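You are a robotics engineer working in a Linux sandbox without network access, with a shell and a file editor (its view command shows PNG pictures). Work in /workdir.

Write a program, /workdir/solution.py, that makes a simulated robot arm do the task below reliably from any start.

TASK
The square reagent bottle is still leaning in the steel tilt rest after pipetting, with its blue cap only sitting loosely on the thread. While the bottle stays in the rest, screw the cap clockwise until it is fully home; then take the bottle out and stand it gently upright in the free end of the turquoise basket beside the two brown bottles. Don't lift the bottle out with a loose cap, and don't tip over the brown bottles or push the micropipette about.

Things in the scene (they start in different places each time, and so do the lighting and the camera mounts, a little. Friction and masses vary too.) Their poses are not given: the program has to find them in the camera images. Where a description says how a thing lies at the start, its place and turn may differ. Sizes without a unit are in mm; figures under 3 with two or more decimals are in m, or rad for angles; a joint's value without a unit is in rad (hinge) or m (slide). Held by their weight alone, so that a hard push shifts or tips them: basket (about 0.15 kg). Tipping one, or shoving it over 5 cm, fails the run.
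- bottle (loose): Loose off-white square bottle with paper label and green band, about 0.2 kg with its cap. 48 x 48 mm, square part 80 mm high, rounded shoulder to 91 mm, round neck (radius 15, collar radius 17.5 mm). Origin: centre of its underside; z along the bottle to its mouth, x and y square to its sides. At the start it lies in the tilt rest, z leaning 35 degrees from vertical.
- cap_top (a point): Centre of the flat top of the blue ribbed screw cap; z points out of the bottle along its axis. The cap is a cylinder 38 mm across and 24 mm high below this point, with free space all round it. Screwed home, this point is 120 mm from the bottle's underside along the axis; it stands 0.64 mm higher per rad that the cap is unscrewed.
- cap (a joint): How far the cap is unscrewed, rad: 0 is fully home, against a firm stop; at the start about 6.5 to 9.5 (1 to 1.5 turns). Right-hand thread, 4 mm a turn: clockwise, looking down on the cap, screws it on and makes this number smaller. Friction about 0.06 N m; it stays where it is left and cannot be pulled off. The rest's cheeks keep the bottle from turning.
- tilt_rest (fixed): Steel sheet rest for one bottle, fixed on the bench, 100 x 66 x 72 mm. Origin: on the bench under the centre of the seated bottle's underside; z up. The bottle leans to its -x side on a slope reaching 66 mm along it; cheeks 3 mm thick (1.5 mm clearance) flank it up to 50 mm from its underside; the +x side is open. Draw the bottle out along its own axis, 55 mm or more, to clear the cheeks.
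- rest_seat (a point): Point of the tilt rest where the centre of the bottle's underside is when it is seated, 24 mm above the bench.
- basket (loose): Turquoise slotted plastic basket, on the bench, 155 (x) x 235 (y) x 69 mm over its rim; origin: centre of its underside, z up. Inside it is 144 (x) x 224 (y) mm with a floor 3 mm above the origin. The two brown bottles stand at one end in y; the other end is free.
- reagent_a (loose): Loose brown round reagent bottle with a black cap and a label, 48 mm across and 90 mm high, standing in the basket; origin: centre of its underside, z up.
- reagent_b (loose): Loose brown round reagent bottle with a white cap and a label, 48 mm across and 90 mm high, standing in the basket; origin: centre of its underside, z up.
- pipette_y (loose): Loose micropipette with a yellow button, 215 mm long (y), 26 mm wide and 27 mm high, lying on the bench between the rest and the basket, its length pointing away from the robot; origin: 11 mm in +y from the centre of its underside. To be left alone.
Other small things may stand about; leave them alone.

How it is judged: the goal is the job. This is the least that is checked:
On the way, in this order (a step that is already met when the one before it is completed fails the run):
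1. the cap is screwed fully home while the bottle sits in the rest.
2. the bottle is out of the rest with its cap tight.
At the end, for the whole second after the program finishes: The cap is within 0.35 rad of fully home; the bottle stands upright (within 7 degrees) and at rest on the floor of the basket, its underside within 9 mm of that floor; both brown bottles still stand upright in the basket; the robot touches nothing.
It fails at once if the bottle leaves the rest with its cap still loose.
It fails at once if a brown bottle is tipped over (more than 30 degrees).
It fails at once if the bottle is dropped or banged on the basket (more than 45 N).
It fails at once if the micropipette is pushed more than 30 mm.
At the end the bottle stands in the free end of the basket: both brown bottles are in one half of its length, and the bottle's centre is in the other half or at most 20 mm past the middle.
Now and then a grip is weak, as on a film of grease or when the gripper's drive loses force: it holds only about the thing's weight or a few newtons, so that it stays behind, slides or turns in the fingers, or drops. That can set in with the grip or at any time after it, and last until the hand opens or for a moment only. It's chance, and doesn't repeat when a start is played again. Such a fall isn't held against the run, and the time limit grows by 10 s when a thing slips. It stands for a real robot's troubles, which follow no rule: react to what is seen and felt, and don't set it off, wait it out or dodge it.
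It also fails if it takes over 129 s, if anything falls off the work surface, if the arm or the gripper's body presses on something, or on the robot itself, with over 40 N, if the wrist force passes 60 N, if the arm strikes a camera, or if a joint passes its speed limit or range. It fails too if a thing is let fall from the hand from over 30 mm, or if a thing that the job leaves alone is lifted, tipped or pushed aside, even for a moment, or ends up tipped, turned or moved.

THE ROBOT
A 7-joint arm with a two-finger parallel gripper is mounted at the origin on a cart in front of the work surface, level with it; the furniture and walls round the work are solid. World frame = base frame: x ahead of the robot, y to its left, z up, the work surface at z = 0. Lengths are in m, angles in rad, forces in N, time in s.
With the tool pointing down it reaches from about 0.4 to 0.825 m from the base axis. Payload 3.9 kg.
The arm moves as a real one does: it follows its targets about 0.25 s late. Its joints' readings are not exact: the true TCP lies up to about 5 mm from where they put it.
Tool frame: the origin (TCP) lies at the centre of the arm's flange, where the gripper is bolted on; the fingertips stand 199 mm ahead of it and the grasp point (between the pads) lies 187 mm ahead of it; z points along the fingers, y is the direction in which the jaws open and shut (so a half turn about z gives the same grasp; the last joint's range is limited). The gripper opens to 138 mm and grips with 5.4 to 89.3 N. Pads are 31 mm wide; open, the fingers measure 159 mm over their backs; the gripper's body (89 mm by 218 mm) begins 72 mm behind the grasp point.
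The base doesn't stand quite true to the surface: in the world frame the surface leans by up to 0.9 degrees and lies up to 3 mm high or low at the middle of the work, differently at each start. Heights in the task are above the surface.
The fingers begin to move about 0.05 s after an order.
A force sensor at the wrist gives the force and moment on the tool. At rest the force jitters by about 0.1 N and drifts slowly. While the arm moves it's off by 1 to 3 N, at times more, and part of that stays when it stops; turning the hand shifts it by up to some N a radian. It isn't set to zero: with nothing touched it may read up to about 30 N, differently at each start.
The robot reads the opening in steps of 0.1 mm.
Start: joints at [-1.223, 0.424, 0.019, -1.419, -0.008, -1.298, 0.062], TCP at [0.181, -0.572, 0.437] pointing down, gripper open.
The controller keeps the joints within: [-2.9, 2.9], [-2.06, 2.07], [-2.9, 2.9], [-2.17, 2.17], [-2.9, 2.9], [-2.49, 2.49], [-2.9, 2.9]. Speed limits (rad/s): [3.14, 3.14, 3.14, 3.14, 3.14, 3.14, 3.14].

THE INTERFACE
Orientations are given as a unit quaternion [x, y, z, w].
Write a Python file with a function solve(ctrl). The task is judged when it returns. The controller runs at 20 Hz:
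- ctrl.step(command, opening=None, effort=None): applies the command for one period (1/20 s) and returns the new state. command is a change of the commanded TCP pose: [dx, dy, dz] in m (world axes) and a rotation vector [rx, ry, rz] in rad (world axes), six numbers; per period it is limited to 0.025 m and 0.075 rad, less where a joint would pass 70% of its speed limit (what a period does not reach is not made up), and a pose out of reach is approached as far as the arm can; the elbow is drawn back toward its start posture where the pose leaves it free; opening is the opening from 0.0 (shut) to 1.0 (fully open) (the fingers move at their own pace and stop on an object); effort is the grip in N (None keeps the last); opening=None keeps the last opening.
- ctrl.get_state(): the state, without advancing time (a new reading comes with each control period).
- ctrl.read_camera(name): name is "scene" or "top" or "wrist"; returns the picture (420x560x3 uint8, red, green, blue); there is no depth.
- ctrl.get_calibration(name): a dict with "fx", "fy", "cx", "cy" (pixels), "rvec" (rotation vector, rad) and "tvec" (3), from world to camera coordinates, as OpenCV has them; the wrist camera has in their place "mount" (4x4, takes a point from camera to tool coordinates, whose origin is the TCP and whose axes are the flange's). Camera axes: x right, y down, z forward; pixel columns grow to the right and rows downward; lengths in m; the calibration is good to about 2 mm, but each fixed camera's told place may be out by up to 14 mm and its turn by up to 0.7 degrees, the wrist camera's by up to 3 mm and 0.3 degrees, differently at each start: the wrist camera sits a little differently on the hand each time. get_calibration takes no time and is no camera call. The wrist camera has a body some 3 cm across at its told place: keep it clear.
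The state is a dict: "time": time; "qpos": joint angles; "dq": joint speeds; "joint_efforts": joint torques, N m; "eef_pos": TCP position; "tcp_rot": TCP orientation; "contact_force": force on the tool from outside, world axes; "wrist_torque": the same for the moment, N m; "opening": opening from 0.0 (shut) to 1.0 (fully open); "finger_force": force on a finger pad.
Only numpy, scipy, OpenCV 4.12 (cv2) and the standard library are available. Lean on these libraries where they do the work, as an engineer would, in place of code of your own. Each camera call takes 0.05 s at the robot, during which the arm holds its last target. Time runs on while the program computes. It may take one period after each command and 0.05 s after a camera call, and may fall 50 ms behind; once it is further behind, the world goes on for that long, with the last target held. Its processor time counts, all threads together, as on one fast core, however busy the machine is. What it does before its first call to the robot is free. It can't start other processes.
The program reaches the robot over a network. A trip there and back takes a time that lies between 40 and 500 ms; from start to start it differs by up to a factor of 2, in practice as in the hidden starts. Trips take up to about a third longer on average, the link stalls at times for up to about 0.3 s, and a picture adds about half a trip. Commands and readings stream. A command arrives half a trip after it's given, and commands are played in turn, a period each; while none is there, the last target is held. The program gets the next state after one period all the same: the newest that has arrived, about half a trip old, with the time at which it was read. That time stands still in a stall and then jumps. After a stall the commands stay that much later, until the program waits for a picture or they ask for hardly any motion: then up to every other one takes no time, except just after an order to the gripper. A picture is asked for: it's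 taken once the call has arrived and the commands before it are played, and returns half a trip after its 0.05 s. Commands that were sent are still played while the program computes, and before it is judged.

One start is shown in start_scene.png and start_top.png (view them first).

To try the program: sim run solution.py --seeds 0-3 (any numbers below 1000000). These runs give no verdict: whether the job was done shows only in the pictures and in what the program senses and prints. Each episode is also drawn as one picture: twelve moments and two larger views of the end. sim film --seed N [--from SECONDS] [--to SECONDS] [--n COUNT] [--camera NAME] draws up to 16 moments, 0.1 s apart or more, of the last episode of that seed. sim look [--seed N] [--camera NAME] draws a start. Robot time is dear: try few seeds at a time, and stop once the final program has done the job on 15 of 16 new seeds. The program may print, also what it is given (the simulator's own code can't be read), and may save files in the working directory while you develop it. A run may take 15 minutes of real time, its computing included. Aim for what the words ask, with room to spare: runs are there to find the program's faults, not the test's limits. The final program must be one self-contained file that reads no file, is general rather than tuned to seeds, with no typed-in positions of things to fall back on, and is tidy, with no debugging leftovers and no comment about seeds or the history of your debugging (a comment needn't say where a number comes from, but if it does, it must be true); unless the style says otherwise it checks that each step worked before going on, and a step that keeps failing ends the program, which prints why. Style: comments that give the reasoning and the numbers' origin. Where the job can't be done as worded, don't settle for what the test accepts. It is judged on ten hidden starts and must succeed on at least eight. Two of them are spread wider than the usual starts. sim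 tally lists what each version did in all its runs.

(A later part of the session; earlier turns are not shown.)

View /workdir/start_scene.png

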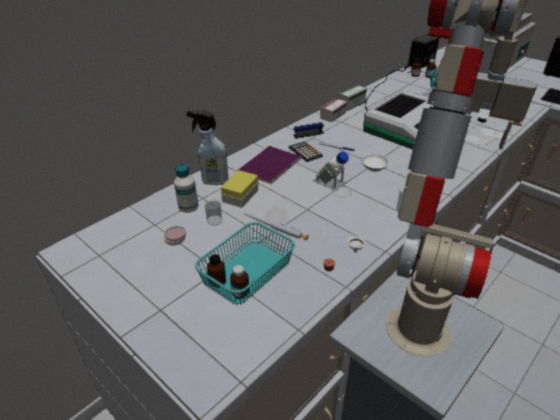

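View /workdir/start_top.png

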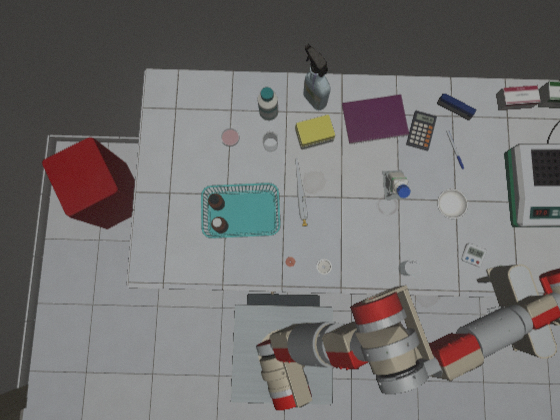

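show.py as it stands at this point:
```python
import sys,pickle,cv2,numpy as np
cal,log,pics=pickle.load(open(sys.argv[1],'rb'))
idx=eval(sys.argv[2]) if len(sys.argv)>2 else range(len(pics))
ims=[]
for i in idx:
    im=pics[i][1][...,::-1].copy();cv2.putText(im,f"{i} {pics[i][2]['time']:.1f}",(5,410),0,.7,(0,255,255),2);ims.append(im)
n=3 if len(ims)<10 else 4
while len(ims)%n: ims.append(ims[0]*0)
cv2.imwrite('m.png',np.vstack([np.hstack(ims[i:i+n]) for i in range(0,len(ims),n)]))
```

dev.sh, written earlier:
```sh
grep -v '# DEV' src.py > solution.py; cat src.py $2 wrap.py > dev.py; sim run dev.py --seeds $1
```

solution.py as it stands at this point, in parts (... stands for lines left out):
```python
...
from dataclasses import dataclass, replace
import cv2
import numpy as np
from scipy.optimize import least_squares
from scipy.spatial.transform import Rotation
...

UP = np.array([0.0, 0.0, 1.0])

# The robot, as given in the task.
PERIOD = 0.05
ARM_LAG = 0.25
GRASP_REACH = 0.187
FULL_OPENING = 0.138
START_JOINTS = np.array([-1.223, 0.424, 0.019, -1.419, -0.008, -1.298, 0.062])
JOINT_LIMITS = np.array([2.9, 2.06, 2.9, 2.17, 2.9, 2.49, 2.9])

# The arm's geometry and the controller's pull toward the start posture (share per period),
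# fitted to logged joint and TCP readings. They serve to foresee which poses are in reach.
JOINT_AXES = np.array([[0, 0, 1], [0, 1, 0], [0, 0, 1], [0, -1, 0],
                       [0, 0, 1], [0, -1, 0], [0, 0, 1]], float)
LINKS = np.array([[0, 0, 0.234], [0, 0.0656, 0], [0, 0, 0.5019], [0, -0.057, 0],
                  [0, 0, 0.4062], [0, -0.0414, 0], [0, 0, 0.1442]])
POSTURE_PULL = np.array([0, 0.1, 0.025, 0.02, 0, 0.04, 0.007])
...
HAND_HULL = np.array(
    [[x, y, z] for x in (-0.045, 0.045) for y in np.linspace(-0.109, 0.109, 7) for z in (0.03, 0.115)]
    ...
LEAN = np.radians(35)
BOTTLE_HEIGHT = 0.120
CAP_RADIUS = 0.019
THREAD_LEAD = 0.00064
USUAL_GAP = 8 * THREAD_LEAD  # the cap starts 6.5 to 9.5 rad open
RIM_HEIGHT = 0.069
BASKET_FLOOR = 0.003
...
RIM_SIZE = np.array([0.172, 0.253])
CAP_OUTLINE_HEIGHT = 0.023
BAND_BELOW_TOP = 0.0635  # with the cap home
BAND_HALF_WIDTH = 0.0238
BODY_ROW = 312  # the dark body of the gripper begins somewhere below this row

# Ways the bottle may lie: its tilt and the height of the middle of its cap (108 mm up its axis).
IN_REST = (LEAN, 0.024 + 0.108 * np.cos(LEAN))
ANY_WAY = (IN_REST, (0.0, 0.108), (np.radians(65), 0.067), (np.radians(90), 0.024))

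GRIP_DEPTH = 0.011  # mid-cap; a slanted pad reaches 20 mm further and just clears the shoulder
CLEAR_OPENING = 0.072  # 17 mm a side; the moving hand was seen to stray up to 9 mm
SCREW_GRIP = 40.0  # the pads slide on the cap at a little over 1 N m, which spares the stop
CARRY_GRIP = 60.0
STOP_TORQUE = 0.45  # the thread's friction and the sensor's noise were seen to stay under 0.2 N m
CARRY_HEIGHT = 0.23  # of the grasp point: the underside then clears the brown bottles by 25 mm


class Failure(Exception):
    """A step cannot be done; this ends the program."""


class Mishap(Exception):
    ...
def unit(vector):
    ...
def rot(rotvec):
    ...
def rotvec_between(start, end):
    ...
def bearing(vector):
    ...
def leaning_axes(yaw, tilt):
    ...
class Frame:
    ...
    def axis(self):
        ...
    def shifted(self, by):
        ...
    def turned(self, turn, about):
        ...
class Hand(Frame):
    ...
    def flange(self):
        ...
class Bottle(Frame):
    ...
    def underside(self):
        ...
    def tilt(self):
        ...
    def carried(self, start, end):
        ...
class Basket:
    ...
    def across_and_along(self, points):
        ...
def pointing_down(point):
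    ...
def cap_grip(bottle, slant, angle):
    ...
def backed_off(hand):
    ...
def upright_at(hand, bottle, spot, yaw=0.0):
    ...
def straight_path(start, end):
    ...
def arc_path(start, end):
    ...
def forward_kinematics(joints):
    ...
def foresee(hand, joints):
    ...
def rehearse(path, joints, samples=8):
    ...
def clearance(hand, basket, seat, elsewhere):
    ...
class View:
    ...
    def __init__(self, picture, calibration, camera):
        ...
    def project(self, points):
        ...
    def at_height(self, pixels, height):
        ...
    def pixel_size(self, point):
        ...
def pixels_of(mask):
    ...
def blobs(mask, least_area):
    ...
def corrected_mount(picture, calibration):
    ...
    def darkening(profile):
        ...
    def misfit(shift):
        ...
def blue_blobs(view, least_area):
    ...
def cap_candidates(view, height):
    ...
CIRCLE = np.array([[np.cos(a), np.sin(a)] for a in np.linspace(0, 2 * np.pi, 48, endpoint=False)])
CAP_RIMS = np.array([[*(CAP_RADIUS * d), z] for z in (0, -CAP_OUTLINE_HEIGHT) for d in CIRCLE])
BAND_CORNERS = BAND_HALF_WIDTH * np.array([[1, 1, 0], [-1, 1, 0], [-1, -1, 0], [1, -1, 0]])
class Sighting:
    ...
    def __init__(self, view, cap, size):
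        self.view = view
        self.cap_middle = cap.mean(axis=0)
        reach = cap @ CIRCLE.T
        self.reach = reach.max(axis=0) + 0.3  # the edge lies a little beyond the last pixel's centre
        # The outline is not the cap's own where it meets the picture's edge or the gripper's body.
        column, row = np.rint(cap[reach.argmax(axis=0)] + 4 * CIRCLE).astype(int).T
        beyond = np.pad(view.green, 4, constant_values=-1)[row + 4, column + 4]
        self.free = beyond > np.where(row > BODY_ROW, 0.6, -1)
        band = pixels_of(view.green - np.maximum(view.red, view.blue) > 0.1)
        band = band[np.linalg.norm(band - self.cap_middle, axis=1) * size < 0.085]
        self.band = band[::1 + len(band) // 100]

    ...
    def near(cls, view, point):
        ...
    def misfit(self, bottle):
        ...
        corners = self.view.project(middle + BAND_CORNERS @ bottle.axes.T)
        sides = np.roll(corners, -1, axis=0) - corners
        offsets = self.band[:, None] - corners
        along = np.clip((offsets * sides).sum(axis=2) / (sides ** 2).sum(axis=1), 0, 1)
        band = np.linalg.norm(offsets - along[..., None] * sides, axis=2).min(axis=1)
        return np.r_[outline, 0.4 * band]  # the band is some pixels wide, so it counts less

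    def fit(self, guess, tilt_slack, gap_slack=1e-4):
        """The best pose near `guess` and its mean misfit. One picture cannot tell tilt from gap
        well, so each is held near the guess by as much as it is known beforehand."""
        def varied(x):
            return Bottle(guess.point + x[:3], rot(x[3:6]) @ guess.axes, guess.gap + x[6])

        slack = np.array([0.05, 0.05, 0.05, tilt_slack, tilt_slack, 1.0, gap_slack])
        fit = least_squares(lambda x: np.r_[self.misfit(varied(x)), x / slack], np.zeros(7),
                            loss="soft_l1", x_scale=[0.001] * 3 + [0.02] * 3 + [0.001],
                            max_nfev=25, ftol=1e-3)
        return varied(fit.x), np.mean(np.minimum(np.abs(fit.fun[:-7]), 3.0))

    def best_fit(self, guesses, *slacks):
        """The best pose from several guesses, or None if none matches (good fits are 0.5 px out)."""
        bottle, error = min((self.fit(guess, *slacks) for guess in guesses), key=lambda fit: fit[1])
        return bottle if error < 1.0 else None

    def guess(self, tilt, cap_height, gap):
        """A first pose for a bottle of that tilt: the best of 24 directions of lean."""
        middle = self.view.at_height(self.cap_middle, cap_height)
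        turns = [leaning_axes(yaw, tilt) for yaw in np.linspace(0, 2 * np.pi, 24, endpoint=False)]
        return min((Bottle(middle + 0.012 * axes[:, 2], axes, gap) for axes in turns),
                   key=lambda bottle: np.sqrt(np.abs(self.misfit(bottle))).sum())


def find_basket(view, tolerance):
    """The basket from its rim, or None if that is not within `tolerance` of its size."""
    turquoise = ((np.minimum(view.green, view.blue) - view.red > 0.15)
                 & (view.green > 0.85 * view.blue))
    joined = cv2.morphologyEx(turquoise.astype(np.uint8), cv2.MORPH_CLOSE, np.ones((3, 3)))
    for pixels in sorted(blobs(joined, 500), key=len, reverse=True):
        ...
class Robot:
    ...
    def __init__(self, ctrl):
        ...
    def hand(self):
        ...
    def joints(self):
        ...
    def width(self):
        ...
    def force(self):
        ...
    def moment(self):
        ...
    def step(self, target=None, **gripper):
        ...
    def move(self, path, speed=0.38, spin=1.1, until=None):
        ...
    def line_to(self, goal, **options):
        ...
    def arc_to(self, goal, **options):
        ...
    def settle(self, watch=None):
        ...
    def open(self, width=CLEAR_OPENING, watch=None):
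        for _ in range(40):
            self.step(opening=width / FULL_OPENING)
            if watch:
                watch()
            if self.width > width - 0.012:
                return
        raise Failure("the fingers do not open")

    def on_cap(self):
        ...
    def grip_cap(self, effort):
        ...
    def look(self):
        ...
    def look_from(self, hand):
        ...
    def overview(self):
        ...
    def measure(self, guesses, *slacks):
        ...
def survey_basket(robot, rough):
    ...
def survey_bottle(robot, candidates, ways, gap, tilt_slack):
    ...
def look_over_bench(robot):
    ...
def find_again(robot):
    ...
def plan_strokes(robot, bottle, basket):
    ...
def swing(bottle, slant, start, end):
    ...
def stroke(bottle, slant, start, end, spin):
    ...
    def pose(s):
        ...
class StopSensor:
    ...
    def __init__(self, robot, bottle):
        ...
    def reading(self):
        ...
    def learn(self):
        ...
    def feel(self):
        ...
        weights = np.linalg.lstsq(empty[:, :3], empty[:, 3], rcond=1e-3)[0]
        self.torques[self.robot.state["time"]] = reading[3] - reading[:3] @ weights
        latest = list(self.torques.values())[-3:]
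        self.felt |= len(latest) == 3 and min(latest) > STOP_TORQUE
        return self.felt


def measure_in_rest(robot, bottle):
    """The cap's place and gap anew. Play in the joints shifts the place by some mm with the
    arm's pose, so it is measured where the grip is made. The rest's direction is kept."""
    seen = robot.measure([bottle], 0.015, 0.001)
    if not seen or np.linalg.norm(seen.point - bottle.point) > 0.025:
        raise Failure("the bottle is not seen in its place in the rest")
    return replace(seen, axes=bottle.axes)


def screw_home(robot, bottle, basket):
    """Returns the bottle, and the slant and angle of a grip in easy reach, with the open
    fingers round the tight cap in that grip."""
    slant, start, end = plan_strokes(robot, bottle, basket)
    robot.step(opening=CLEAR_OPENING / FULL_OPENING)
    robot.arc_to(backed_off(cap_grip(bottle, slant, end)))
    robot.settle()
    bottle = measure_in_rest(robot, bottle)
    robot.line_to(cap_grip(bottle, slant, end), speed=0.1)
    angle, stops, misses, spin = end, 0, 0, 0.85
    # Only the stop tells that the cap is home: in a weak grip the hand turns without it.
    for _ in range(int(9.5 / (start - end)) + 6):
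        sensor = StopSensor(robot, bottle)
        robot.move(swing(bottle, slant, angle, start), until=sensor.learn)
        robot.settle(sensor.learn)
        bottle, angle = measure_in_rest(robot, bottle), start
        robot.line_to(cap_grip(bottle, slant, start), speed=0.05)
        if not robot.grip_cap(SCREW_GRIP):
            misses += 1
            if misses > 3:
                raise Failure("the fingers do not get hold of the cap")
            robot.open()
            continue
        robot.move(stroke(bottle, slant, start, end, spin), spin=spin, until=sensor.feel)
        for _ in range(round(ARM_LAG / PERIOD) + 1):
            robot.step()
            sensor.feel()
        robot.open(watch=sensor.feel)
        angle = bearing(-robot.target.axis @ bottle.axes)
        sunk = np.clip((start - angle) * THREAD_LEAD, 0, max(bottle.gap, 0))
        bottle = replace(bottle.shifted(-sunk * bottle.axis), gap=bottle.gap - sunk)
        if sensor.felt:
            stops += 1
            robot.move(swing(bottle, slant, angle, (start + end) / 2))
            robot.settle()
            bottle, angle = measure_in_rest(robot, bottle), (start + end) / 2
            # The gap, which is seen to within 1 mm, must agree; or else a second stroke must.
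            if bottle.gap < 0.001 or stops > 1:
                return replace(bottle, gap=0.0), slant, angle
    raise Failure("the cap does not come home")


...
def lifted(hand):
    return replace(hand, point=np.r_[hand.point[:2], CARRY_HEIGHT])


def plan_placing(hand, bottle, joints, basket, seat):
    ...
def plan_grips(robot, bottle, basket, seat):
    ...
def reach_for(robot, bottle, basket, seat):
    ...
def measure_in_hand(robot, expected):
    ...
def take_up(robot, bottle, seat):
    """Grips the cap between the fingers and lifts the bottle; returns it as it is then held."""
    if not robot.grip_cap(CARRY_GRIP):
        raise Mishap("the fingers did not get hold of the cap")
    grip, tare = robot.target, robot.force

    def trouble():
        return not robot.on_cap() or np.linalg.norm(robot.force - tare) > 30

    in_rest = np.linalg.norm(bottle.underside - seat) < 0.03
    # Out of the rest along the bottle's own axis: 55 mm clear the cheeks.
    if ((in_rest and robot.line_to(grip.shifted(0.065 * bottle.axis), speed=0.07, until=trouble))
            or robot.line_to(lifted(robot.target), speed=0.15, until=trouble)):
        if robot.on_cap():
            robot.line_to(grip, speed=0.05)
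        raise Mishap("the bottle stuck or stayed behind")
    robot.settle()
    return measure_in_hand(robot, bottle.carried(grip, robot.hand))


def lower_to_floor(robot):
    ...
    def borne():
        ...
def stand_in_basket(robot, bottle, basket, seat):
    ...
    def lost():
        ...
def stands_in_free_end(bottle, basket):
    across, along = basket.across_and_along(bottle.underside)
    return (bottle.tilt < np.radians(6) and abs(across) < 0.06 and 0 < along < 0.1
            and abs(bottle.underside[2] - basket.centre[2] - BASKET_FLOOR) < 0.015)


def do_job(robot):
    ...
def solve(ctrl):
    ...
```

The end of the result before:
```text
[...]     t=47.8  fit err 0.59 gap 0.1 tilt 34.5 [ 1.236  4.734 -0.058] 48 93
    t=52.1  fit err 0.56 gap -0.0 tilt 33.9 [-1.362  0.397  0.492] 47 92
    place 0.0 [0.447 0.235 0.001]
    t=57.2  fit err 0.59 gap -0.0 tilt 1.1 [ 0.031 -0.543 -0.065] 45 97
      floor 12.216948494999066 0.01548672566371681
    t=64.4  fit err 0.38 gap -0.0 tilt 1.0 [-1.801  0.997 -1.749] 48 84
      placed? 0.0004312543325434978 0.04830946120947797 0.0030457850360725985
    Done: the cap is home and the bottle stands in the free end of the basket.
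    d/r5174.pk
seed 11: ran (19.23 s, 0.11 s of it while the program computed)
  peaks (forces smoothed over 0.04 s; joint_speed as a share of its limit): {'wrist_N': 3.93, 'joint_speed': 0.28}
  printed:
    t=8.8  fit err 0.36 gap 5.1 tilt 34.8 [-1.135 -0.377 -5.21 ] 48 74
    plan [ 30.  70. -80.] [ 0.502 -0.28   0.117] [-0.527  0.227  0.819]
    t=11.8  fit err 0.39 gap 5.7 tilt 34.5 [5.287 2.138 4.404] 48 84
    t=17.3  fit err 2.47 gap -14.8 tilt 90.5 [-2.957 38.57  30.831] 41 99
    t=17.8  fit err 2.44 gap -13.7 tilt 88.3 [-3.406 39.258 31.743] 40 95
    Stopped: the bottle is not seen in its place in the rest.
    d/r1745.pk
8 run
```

```bash
cd /workdir; python3 show.py d/r1745.pk "[3,4,5]"; python3 - <<'E'
import pickle,numpy as np
np.set_printoptions(precision=2,suppress=True,linewidth=200)
for f in ('r5467','r0','r34','r3149','r6308'):
    cal,log,pics=pickle.load(open(f'd/{f}.pk','rb'));dq=np.array([l[3]['dq'] for l in log]);i=np.abs(dq).max(1).argmax()
    print(f,np.abs(dq).max(0))
    for l in log[i-3:i+3]: print('  ',l[3]['time'],l[3]['dq'],round(l[3]['opening']*138,1),round(l[3]['finger_force']),l[0][3:].round(3))
E
```

View /workdir/m.png

```text
r5467 [0.67 0.33 0.34 0.35 0.81 0.53 1.18]
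   41.275 [-0.06  0.    0.06 -0.01  0.    0.01  0.04] 37.2 40 [0. 0. 0.]
   41.3333 [-0.05  0.    0.06 -0.01 -0.    0.    0.03] 37.2 40 [0. 0. 0.]
   41.3833 [-0.05 -0.    0.06 -0.01 -0.01  0.    0.03] 37.2 40 [0. 0. 0.]
   41.425 [-0.1   0.02 -0.    0.01 -0.04  0.52 -1.18] 39.2 1 [0. 0. 0.]
   41.4833 [-0.17 -0.   -0.   -0.01 -0.03 -0.07 -0.21] 50.2 0 [0. 0. 0.]
   41.525 [-0.2   0.01  0.06 -0.03 -0.02  0.04 -0.15] 60.4 0 [0. 0. 0.]
r0 [0.57 0.18 0.37 0.49 1.04 0.55 1.02]
   44.2917 [ 0.33  0.01 -0.28  0.28 -0.93 -0.21  0.36] 72.0 0 [-0.03  0.    0.04]
   44.3417 [ 0.36  0.05 -0.21  0.3  -0.99 -0.23  0.36] 72.0 0 [-0.03  0.    0.04]
   44.3917 [ 0.39  0.06 -0.19  0.31 -1.03 -0.29  0.34] 72.0 0 [-0.03  0.    0.04]
   44.4333 [ 0.39  0.07 -0.18  0.33 -1.04 -0.32  0.32] 72.0 0 [-0.03  0.    0.04]
   44.4917 [ 0.39  0.08 -0.17  0.33 -1.03 -0.37  0.28] 72.0 0 [-0.03  0.    0.04]
   44.5417 [ 0.39  0.08 -0.12  0.3  -1.03 -0.28  0.26] 72.0 0 [-0.03  0.    0.04]
r34 [0.62 0.21 0.37 0.37 0.67 0.62 1.35]
   47.05 [-0.16 -0.11 -0.03  0.1   0.41  0.07  0.63] 37.5 40 [0. 0. 0.]
   47.1 [-0.18 -0.11 -0.06 -0.    0.45  0.21  1.26] 37.5 40 [0. 0. 0.]
   47.15 [-0.16 -0.11 -0.02 -0.    0.34  0.14  0.15] 37.5 40 [0. 0. 0.]
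   47.2 [-0.14 -0.06 -0.04 -0.05  0.38  0.04  1.35] 37.5 40 [0. 0. 0.]
   47.25 [-0.11 -0.07 -0.   -0.02  0.2   0.09  0.09] 37.4 40 [0. 0. 0.]
   47.3 [-0.06 -0.03  0.01  0.    0.09  0.03  0.06] 37.4 40 [0. 0. 0.]
r3149 [0.58 0.3  0.34 0.38 0.82 0.59 0.92]
   47.0333 [-0.02 -0.01  0.01 -0.02  0.07  0.03 -0.03] 37.2 40 [0. 0. 0.]
   47.0833 [-0.01 -0.01  0.01 -0.02  0.04  0.02 -0.02] 37.2 40 [0. 0. 0.]
   47.1333 [-0.01 -0.    0.   -0.01  0.03  0.01 -0.01] 37.2 40 [0. 0. 0.]
   47.1833 [-0.11 -0.   -0.1  -0.08 -0.19  0.03 -0.92] 40.3 0 [0. 0. 0.]
   47.2333 [-0.29 -0.01  0.14 -0.03 -0.12  0.02  0.48] 50.1 0 [0. 0. 0.]
   47.2833 [-0.02 -0.02 -0.08 -0.04 -0.08  0.12 -0.24] 62.2 0 [0. 0. 0.]
r6308 [0.57 0.17 0.36 0.34 0.84 0.61 1.06]
   48.6833 [-0.08  0.    0.01 -0.06  0.18  0.   -0.05] 37.2 40 [0. 0. 0.]
   48.7333 [-0.04  0.02 -0.03 -0.12  0.3  -0.01 -0.21] 37.1 40 [0. 0. 0.]
   48.7917 [-0.03 -0.    0.   -0.03  0.09  0.   -0.  ] 37.1 40 [0. 0. 0.]
   48.8333 [-0.16  0.01 -0.09 -0.    0.08  0.52 -1.06] 41.5 0 [0. 0. 0.]
   48.8833 [-0.36 -0.02  0.1  -0.06 -0.01 -0.02 -0.32] 52.0 0 [0. 0. 0.]
   48.9417 [-0.17 -0.01 -0.   -0.05  0.07 -0.1   0.07] 65.1 0 [0. 0. 0.]
```

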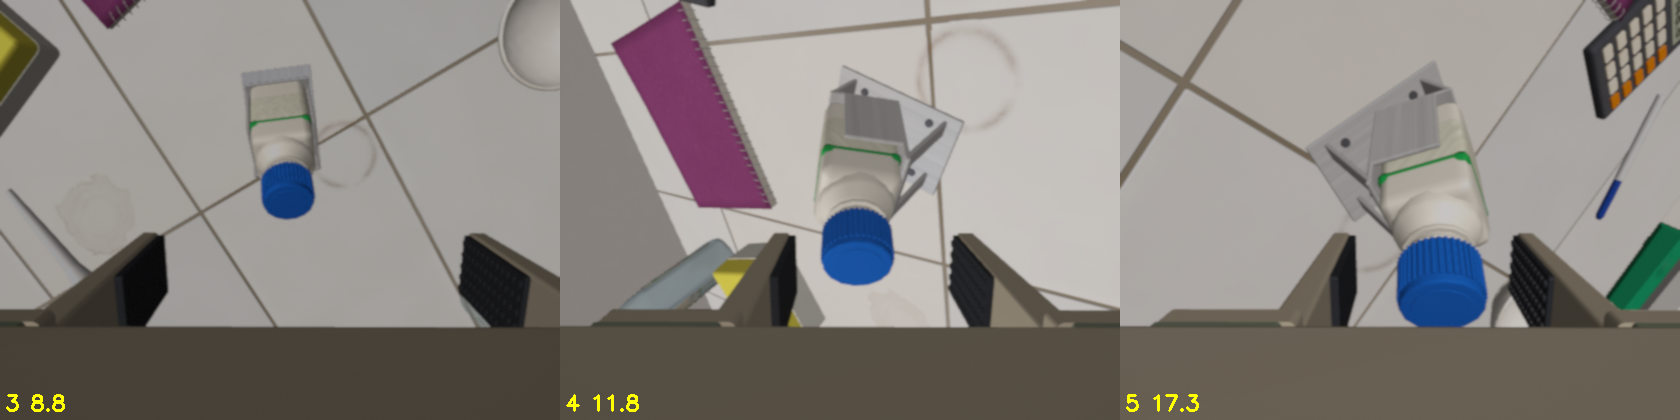

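```bash
cd /workdir; python3 - <<'E'
s=open('src.py').read()
def rep(a,b,new):
    global s
    i=s.index(a);j=s.index(b,i);s=s[:i]+new+s[j:]
def sub(a,new):
    global s
    assert s.count(a)==1,a;s=s.replace(a,new)
rep("        band = pixels_of(view.green - np.max","        band = band[np.linalg.norm",'''        # The band is thin: green patches over 8 mm thick are other things on the bench.
        green = (view.green - np.maximum(view.red, view.blue) > 0.1).astype(np.uint8)
        _, patches = cv2.connectedComponents(green)
        thick = patches[cv2.distanceTransform(green, cv2.DIST_L2, 3) * size > 0.004]
        band = pixels_of((green > 0) & ~np.isin(patches, thick))
''')
rep("    def fit(self, guess","    def guess(self",'''    def fit(self, guess, tilt_slack, gap_slack=1e-4):
        """The best pose near `guess`. One picture cannot tell tilt from gap well, so each is
        held near the guess by as much as it is known beforehand."""
        def varied(x):
            return Bottle(guess.point + x[:3], rot(x[3:6]) @ guess.axes, guess.gap + x[6])

        slack = np.array([0.05, 0.05, 0.05, tilt_slack, tilt_slack, 1.0, gap_slack])
        change = np.zeros(7)
        # What lies far from the model belongs to something else; the second round is stricter.
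        for gate in (0.025 / self.view.pixel_size(guess.point), 2.5):
            kept = np.abs(self.misfit(varied(change))) < gate
            change = least_squares(lambda x: np.r_[self.misfit(varied(x))[kept], x / slack], change,
                                   loss="soft_l1", x_scale=[0.001] * 3 + [0.02] * 3 + [0.001],
                                   max_nfev=25, ftol=1e-3).x
        return varied(change)

    def best_fit(self, guesses, *slacks):
        """The best pose from several guesses, or None if even that matches badly."""
        def error(bottle):
            return np.mean(np.minimum(np.abs(self.misfit(bottle)), 3.0))

        bottle = min((self.fit(guess, *slacks) for guess in guesses), key=error)
        print("  fit err %.2f gap %.1f tilt %.1f" % (error(bottle), 1000 * bottle.gap, np.degrees(bottle.tilt)), 1000 * (bottle.point - guesses[0].point), self.free.sum(), len(self.band))  # DEV
        return bottle if error(bottle) < 1.0 else None  # true fits were 0.3 to 0.6 px out

''')
rep("SCREW_GRIP =","CARRY_GRIP","SCREW_GRIP = 32.0  # the pads then slide on the cap at about 1 N m, which spares the stop\n")
rep("STOP_TORQUE =","CARRY_HEIGHT","STOP_TORQUE = 0.45  # well over the thread's 0.06 N m and the readings' noise of about 0.2 N m\n")
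sub("FULL_OPENING = 0.138\n","FULL_OPENING = 0.138\nLEAST_GRIP = 5.4\n")
sub('''        for _ in range(round(ARM_LAG / PERIOD) + 1):
            robot.step()
            sensor.feel()
''','''        # Let the arm catch up, then ease the grip off: a wrist wound up against the stop
        # would snap round near its speed limit if the fingers simply opened.
        for effort in np.r_[np.full(4, SCREW_GRIP), np.linspace(SCREW_GRIP, LEAST_GRIP, 10)]:
            robot.step(effort=effort)
            sensor.feel()
''')
sub("            self.step(opening=width / FULL_OPENING)\n","            self.step(opening=width / FULL_OPENING)\n")
rep("def measure_in_rest","def screw_home",'''def measure_in_rest(robot, bottle):
    """The cap's place and gap anew, or None. Play in the joints shifts the place by up to 13 mm
    with the arm's pose, so it is measured where the grip is made. The rest's direction is kept."""
    seen = robot.measure([bottle], 0.015, 0.001)
    if seen and np.linalg.norm(seen.point - bottle.point) > 0.03:
        raise Failure("the bottle has left its place in the rest")
    return seen and replace(seen, axes=bottle.axes)


''')
sub('''    bottle = measure_in_rest(robot, bottle)
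    robot.line_to(cap_grip(bottle, slant, end)''','''    # Should a picture be unclear, the last estimate serves: the grip on the cap checks it.
    bottle = measure_in_rest(robot, bottle) or bottle
    robot.line_to(cap_grip(bottle, slant, end)''')
sub("bottle, angle = measure_in_rest(robot, bottle), start\n","bottle, angle = measure_in_rest(robot, bottle) or bottle, start\n")
rep("            bottle, angle = measure_in_rest(robot, bottle), (start","    raise Failure(\"the cap does not come",'''            seen, angle = measure_in_rest(robot, bottle), (start + end) / 2
            bottle = seen or bottle
            # The gap, which is seen to within 1 mm, must agree; or else a second stroke must.
            if (seen and seen.gap < 0.001) or stops > 1:
                return replace(bottle, gap=0.0), slant, angle
''')
sub("    return (bottle.tilt < np.radians(6) and","    # A bottle standing free is level with the floor; its tilt is seen only to about 4 degrees.\n    return (bottle.tilt < np.radians(8) and")
open('src.py','w').write(s)
E
cat > t11.py <<'E'
import pickle,numpy as np
from src import *
np.set_printoptions(precision=2,suppress=True,linewidth=200)
cal,log,pics=pickle.load(open('d/r1745.pk','rb'));m=corrected_mount(pics[0][1],cal['wrist']);b=None
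for n,im,s in pics[3:]:
    A=Rotation.from_quat(s['tcp_rot']).as_matrix();v=View(im,cal['wrist'],Frame(s['eef_pos']+A@m.point,A@m.axes));g=s['eef_pos']+.187*A[:,2]
    if b is None: si=Sighting.near(v,np.r_[g[:2],.115]);b=si.best_fit([si.guess(*IN_REST,USUAL_GAP)],.01);si.best_fit([si.guess(*w,USUAL_GAP) for w in ANY_WAY],.2)
    else: b=Sighting.near(v,b.point).best_fit([b],.015,.001)
E
python3 t11.py; sh dev.sh 8,11 | grep -v -e drawn -e 'basket \['
```

```text
  fit err 0.36 gap 5.1 tilt 34.8 [-1.14 -0.38 -5.21] 48 74
  fit err 0.36 gap 5.1 tilt 34.5 [-1.05 -0.46 -4.94] 48 74
  fit err 0.39 gap 5.8 tilt 34.4 [5.3  2.13 4.41] 48 84
  fit err 0.53 gap 4.1 tilt 35.4 [-4.81 -5.39  0.74] 41 97
  fit err 0.51 gap 3.9 tilt 35.6 [-0.21 -1.17  0.39] 40 96
seed 8: ran (63.49 s, 0.38 s of it while the program computed)
  peaks (forces smoothed over 0.04 s; joint_speed as a share of its limit): {'wrist_N': 15.71, 'joint_speed': 0.26}
  printed:
    t=8.3  fit err 0.33 gap 5.1 tilt 35.2 [-1.964  1.34  -9.457] 48 94
    plan [ 30.  25. -75.] [ 0.45  -0.204  0.113] [-0.558 -0.132  0.819]
    t=10.9  fit err 0.40 gap 5.6 tilt 34.7 [2.992 2.264 7.405] 48 81
    t=15.4  fit err 0.46 gap 4.7 tilt 34.7 [ 0.053 -7.332  0.014] 44 90
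      stroke 1.75 False torque 0.09 force [ 1.  1.  3.  3.  6.  6.  8. 10.  7.  5.] 10
    t=23.3  fit err 0.50 gap 3.6 tilt 34.9 [-2.162  0.776 -1.709] 48 90
      stroke 1.75 False torque 0.16 force [ 0.  6.  3.  5.  7. 11. 13. 11.  9.  4.] 13
    t=31.2  fit err 0.47 gap 2.7 tilt 34.9 [ 1.737 -1.363  1.162] 48 93
      stroke 1.75 False torque 0.17 force [ 1.  2.  2.  4.  5.  6.  8. 10.  7.  4.] 11
    t=39.0  fit err 0.49 gap 1.5 tilt 35.0 [-1.536  1.131 -1.187] 48 94
      stroke 1.74 True torque 1.09 force [ 1.  4.  2.  2.  6.  9. 13. 16. 13.  3.] 16
    t=46.3  fit err 0.48 gap 0.4 tilt 35.1 [-0.356  3.445  1.967] 48 85
    t=50.6  fit err 0.51 gap -0.0 tilt 35.1 [ 0.718 -0.868  2.718] 48 96
    place 0.0 [ 0.453  0.077 -0.003]
    t=54.8  fit err 0.53 gap -0.0 tilt 1.1 [-1.095  0.574 -0.453] 41 90
      floor 12.127282973649383 0.01573451327433628
    t=62.0  fit err 0.37 gap -0.0 tilt 2.1 [-4.444  1.267 -3.285] 48 77
      placed? 0.0014855202515126537 0.04867615130566774 0.0018897345916888547
    Done: the cap is home and the bottle stands in the free end of the basket.
    d/r5467.pk
seed 11: ran (63.76 s, 0.21 s of it while the program computed)
  peaks (forces smoothed over 0.04 s; joint_speed as a share of its limit): {'wrist_N': 15.72, 'joint_speed': 0.29}
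  printed:
    t=8.8  fit err 0.36 gap 5.1 tilt 34.8 [-1.135 -0.377 -5.21 ] 48 74
    plan [ 30.  70. -80.] [ 0.502 -0.28   0.117] [-0.527  0.227  0.819]
    t=11.9  fit err 0.42 gap 5.7 tilt 35.0 [5.1   1.999 4.463] 48 84
    t=17.4  fit err 0.53 gap 4.7 tilt 35.3 [-4.535 -4.903  0.719] 41 95
      stroke 2.62 False torque 0.19 force [ 2.  3. 11. 13. 16.  9.  5.  2.  6. 14. 13. 13.] 16
    t=27.7  fit err 0.56 gap 2.8 tilt 35.5 [-0.382 -0.085  0.008] 48 96
      stroke 2.62 False torque 0.19 force [ 1.  2. 10. 12. 15.  3.  1.  2.  3. 15. 14. 14.] 15
    t=37.7  fit err 0.53 gap 0.9 tilt 35.8 [-0.644 -1.048  0.045] 48 97
      stroke 2.62 True torque 0.74 force [ 3.  4. 11. 14. 15.  5.  2.  1.  2. 13. 16. 17.  3.] 17
    t=46.4  fit err 0.55 gap 0.1 tilt 35.0 [ 1.063  3.852 -1.947] 48 88
    t=50.8  fit err 0.56 gap -0.0 tilt 34.3 [-1.259  1.036 -0.292] 48 88
    place 0.0 [ 0.418  0.108 -0.007]
    t=55.5  fit err 0.57 gap -0.0 tilt 0.3 [-0.241 -0.254 -0.27 ] 48 88
      floor 14.629041897044582 0.017469026548672564
    t=62.3  fit err 0.38 gap -0.0 tilt 0.5 [-1.431  0.432 -1.348] 48 82
      placed? 0.0006944984758180681 0.050471216798739164 0.005439898072665636
    Done: the cap is home and the bottle stands in the free end of the basket.
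    d/r1745.pk
2 run
```

```bash
cd /workdir; cat > inj.py <<'E'

_step=Robot.step
_L=open('inj.txt').read().split();open('inj.txt','w').write(' '.join(_L[1:]));_N=int(_L[0]);_n=[0]
def _inj(self,target=None,**g):
    if _n[0] or g.get('effort')==CARRY_GRIP: _n[0]+=1
    if _n[0]==_N: print('INJECT',_N,self.state['time'],self.hand.point);g['opening']=.33
    if _n[0]==_N+12 and 'opening' not in g and not getattr(self,'_o',0): g['opening']=0.
    if _n[0]>_N and g.get('opening',0)>.4: self._o=1
    _step(self,target,**g)
Robot.step=_inj
E
echo 16 48 112 140 > inj.txt; for s in 12 13 14 15; do sh dev.sh $s inj.py | grep -v -e 'stroke' ; done
```

```text
seed 12: ran (84.55 s, 0.48 s of it while the program computed)
  peaks (forces smoothed over 0.04 s; joint_speed as a share of its limit): {'wrist_N': 16.13, 'joint_speed': 0.46}
  printed:
      basket [0.996 0.99 ] [ 0.468 -0.084] 0.06858573216520651
    t=5.0  basket [0.996 0.993] [ 0.471 -0.09 ] 0.050731869594145045
    t=8.3  fit err 0.33 gap 5.1 tilt 35.0 [-1.033 -1.231 -4.461] 48 67
    plan [ 30.  80. -50.] [0.486 0.187 0.118] [-0.524  0.233  0.819]
    t=11.8  fit err 0.38 gap 4.8 tilt 35.3 [4.937 3.139 3.984] 48 83
    t=17.3  fit err 0.52 gap 4.6 tilt 34.9 [-2.702 -7.225  1.733] 37 84
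    t=27.3  fit err 0.51 gap 3.2 tilt 35.0 [0.872 1.771 0.146] 42 87
    t=37.1  fit err 0.52 gap 2.1 tilt 35.1 [-0.403 -1.228  0.16 ] 42 88
    t=46.6  fit err 0.49 gap 0.7 tilt 34.6 [-1.308 -1.357 -0.693] 41 89
    t=52.4  fit err 0.53 gap 0.1 tilt 35.4 [ 0.042  5.474 -0.62 ] 45 98
    INJECT 16 53.45 [0.495 0.182 0.109]
    Trying again: the bottle stuck or stayed behind.
    t=58.4t=60.5  fit err 0.36 gap 0.0 tilt 36.2 [-1.777 -1.328 -8.534] 48 76
      placed? -0.044531174320832624 -0.2567203873735109 0.01927603421882758
    regrip [35. 40.] [0.489 0.186 0.114] [-0.538  0.244  0.807]
    t=64.0  fit err 0.43 gap -0.0 tilt 35.6 [-0.433 -2.633  3.565] 48 96
    t=70.5  fit err 0.50 gap -0.0 tilt 35.1 [1.666 0.82  2.75 ] 48 100
    place 0.0 [ 0.464 -0.14   0.001]
    t=75.2  fit err 0.53 gap -0.0 tilt 0.6 [-0.373 -0.055 -0.7  ] 48 94
      floor 11.81790774568133 0.014991150442477869
    t=83.0  fit err 0.40 gap -0.0 tilt 2.0 [-3.616 -0.171 -2.105] 48 89
      placed? 0.000751360522279575 0.05029198090851335 0.002861978995118239
    Done: the cap is home and the bottle stands in the free end of the basket.
    d/r4460.pk
seed 12 drawn, picture: /workdir/pics/film_37_12.png
1 run
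seed 13: ran (82.73 s, 0.54 s of it while the program computed)
  peaks (forces smoothed over 0.04 s; joint_speed as a share of its limit): {'wrist_N': 16.22, 'joint_speed': 0.36}
  printed:
      basket [0.998 0.996] [ 0.553 -0.129] 0.06271351878965349
    t=5.0  basket [0.988 0.986] [ 0.538 -0.135] 0.04464530265680636
    t=8.2  fit err 0.32 gap 5.1 tilt 35.3 [-1.112 -0.971 -4.647] 48 86
    plan [ 30.  80. -55.] [0.52  0.19  0.118] [-0.511  0.26   0.819]
    t=11.9  fit err 0.36 gap 5.3 tilt 34.8 [5.965 4.355 4.845] 48 91
    t=17.4  fit err 0.49 gap 5.7 tilt 34.1 [-3.159 -7.59   2.122] 37 93
    t=27.8  fit err 0.49 gap 4.9 tilt 34.3 [ 0.169  0.906 -0.131] 47 95
    t=37.6  fit err 0.47 gap 3.6 tilt 34.6 [-0.131  0.085 -0.06 ] 44 96
    t=47.5  fit err 0.51 gap 1.9 tilt 34.4 [-0.304 -0.596  0.079] 47 98
    t=56.0  fit err 0.52 gap 0.0 tilt 34.6 [-1.279  3.28  -1.858] 45 100
    INJECT 48 58.6167 [0.5   0.202 0.155]
    Trying again: the bottle stuck or stayed behind.
    t=63.0t=65.6  fit err 0.36 gap -0.0 tilt 84.2 [ -21.942  -19.601 -114.138] 48 83
      placed? 0.0952387059826653 -0.35517209905291847 0.001756257646089037
    regrip [ -90. -180.] [0.396 0.203 0.008] [-0.965 -0.242  0.101]
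    t=71.9t=72.5Trying again: the bottle is not seen from close by.
    t=78.8t=81.0  fit err 0.39 gap 0.0 tilt 89.8 [ -18.938  -17.209 -115.271] 48 86
      placed? 0.09543617857414821 -0.35825905173276656 0.012261363613129572
    Stopped: the arm cannot take the bottle as it lies now.
    d/r197.pk
seed 13 drawn, picture: /workdir/pics/film_38_13.png
1 run
seed 14: ran (117.07 s, 1.63 s of it while the program computed)
  peaks (forces smoothed over 0.04 s; joint_speed as a share of its limit): {'wrist_N': 18.92, 'joint_speed': 0.48}
  printed:
      basket [0.998 0.995] [ 0.446 -0.293] 0.06411166311805062
    t=3.8  basket [0.986 0.991] [ 0.449 -0.303] 0.043097822145947644
    t=7.9  fit err 0.32 gap 5.1 tilt 36.1 [-1.494 -1.025 -7.877] 48 92
    plan [ 30.  75. -75.] [0.501 0.312 0.114] [-0.515 -0.253  0.819]
    t=11.0  fit err 0.40 gap 5.9 tilt 35.1 [ 1.28  11.189  7.61 ] 48 83
    t=16.2  fit err 0.45 gap 6.1 tilt 34.7 [  3.035 -10.711  -0.267] 40 93
    t=26.3  fit err 0.47 gap 4.8 tilt 34.8 [ 0.553 -1.12   0.266] 48 99
    t=36.0  fit err 0.49 gap 3.2 tilt 35.0 [ 0.048 -0.134 -0.092] 48 100
    t=45.6  fit err 0.46 gap 1.4 tilt 34.9 [-0.146  0.156  0.097] 48 100
    t=51.2  fit err 0.45 gap 0.7 tilt 35.1 [-6.466  6.634 -1.605] 45 96
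    t=55.7  fit err 0.48 gap -0.0 tilt 35.4 [0.627 0.464 3.331] 48 88
    place 0.0 [ 0.454 -0.353 -0.002]
    INJECT 112 57.8583 [ 0.572 -0.025  0.231]
    Trying again: the bottle slipped out of the fingers.
    t=62.3t=64.5  fit err 0.46 gap 0.0 tilt 89.9 [ -14.703    1.452 -116.947] 48 73
    t=67.4  basket [0.992 0.99 ] [ 0.447 -0.302] 0.044550962310518506
      placed? -0.15538046108271567 -0.04969456600018284 0.0089242912078349
    regrip [ -78. -180.] [ 0.676 -0.329  0.005] [ 0.658 -0.753  0.001]
    t=72.1t=72.5Trying again: the bottle is not seen from close by.
    t=77.2t=79.7  fit err 0.47 gap 0.0 tilt 90.8 [ -18.686    1.613 -116.39 ] 48 78
    t=83.2  basket [0.988 0.991] [ 0.45  -0.303] 0.044173613628126135
      placed? -0.1507371511166801 -0.04844708291885945 0.011995262502886923
    regrip [ -78. -180.] [ 0.674 -0.331  0.006] [ 0.655 -0.755 -0.014]
    t=88.3t=88.7Trying again: the bottle is not seen from close by.
    t=93.4t=95.8  fit err 0.51 gap 0.1 tilt 91.1 [ -18.752    2.868 -115.29 ] 48 81
    t=99.2  basket [0.992 0.991] [ 0.449 -0.304] 0.04425141182049403
      placed? -0.15111676381621933 -0.04920289197892681 0.012818356011555362
    regrip [ -78. -180.] [ 0.674 -0.331  0.007] [ 0.661 -0.75  -0.018]
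    t=104.5t=104.9Trying again: the bottle is not seen from close by.
    t=109.6t=112.1  fit err 0.48 gap 0.0 tilt 92.2 [ -18.768    3.693 -114.943] 48 83
    t=115.6  basket [0.991 0.991] [ 0.449 -0.304] 0.0449400589995188
      placed? -0.1532295562297167 -0.05255437913644716 0.015514873204138534
    Stopped: the bottle could not be stood in the basket in four tries.
    d/r6917.pk
seed 14 drawn, picture: /workdir/pics/film_39_14.png
1 run
seed 15: ran (71.54 s, 0.33 s of it while the program computed)
  peaks (forces smoothed over 0.04 s; joint_speed as a share of its limit): {'wrist_N': 23.06, 'joint_speed': 0.27}
  printed:
      basket [0.998 0.995] [0.471 0.119] 0.06068601583113457
    t=5.5  basket [0.982 0.986] [0.469 0.118] 0.04483163664839467
    t=8.9  fit err 0.32 gap 5.1 tilt 35.0 [-1.368  0.498 -7.007] 48 69
    plan [ 30.  70. -75.] [ 0.491 -0.264  0.115] [-0.498  0.285  0.819]
    t=12.4  fit err 0.38 gap 5.5 tilt 34.8 [5.559 0.883 2.9  ] 48 93
    t=17.6  fit err 0.48 gap 5.5 tilt 34.7 [-6.175 -7.106  0.023] 35 83
    t=27.5  fit err 0.46 gap 5.1 tilt 34.5 [-0.546 -0.144 -0.208] 48 85
    t=37.0  fit err 0.47 gap 3.5 tilt 34.6 [-0.158 -0.015  0.068] 48 88
    t=46.5  fit err 0.49 gap 2.1 tilt 34.2 [-0.023 -0.243 -0.277] 48 88
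    t=53.2  fit err 0.49 gap -0.1 tilt 34.1 [1.385 4.886 0.436] 43 98
    t=57.7  fit err 0.54 gap -0.0 tilt 33.5 [-0.19   0.585  2.133] 43 84
    place 0.0 [ 0.466  0.068 -0.004]
    INJECT 140 61.1083 [0.466 0.068 0.15 ]
    Trying again: the bottle slipped out of the fingers.
    t=66.0t=67.9  fit err 0.36 gap 0.0 tilt 1.0 [ 2.353  5.572 -8.823] 48 35
    t=70.1  basket [0.982 0.987] [0.469 0.118] 0.04471703645782426
      placed? 0.00019851541086553237 0.0533872761533959 0.0002844565957539069
    Done: the cap is home and the bottle stands in the free end of the basket.
    d/r7375.pk
seed 15 drawn, picture: /workdir/pics/film_40_15.png
1 run
```

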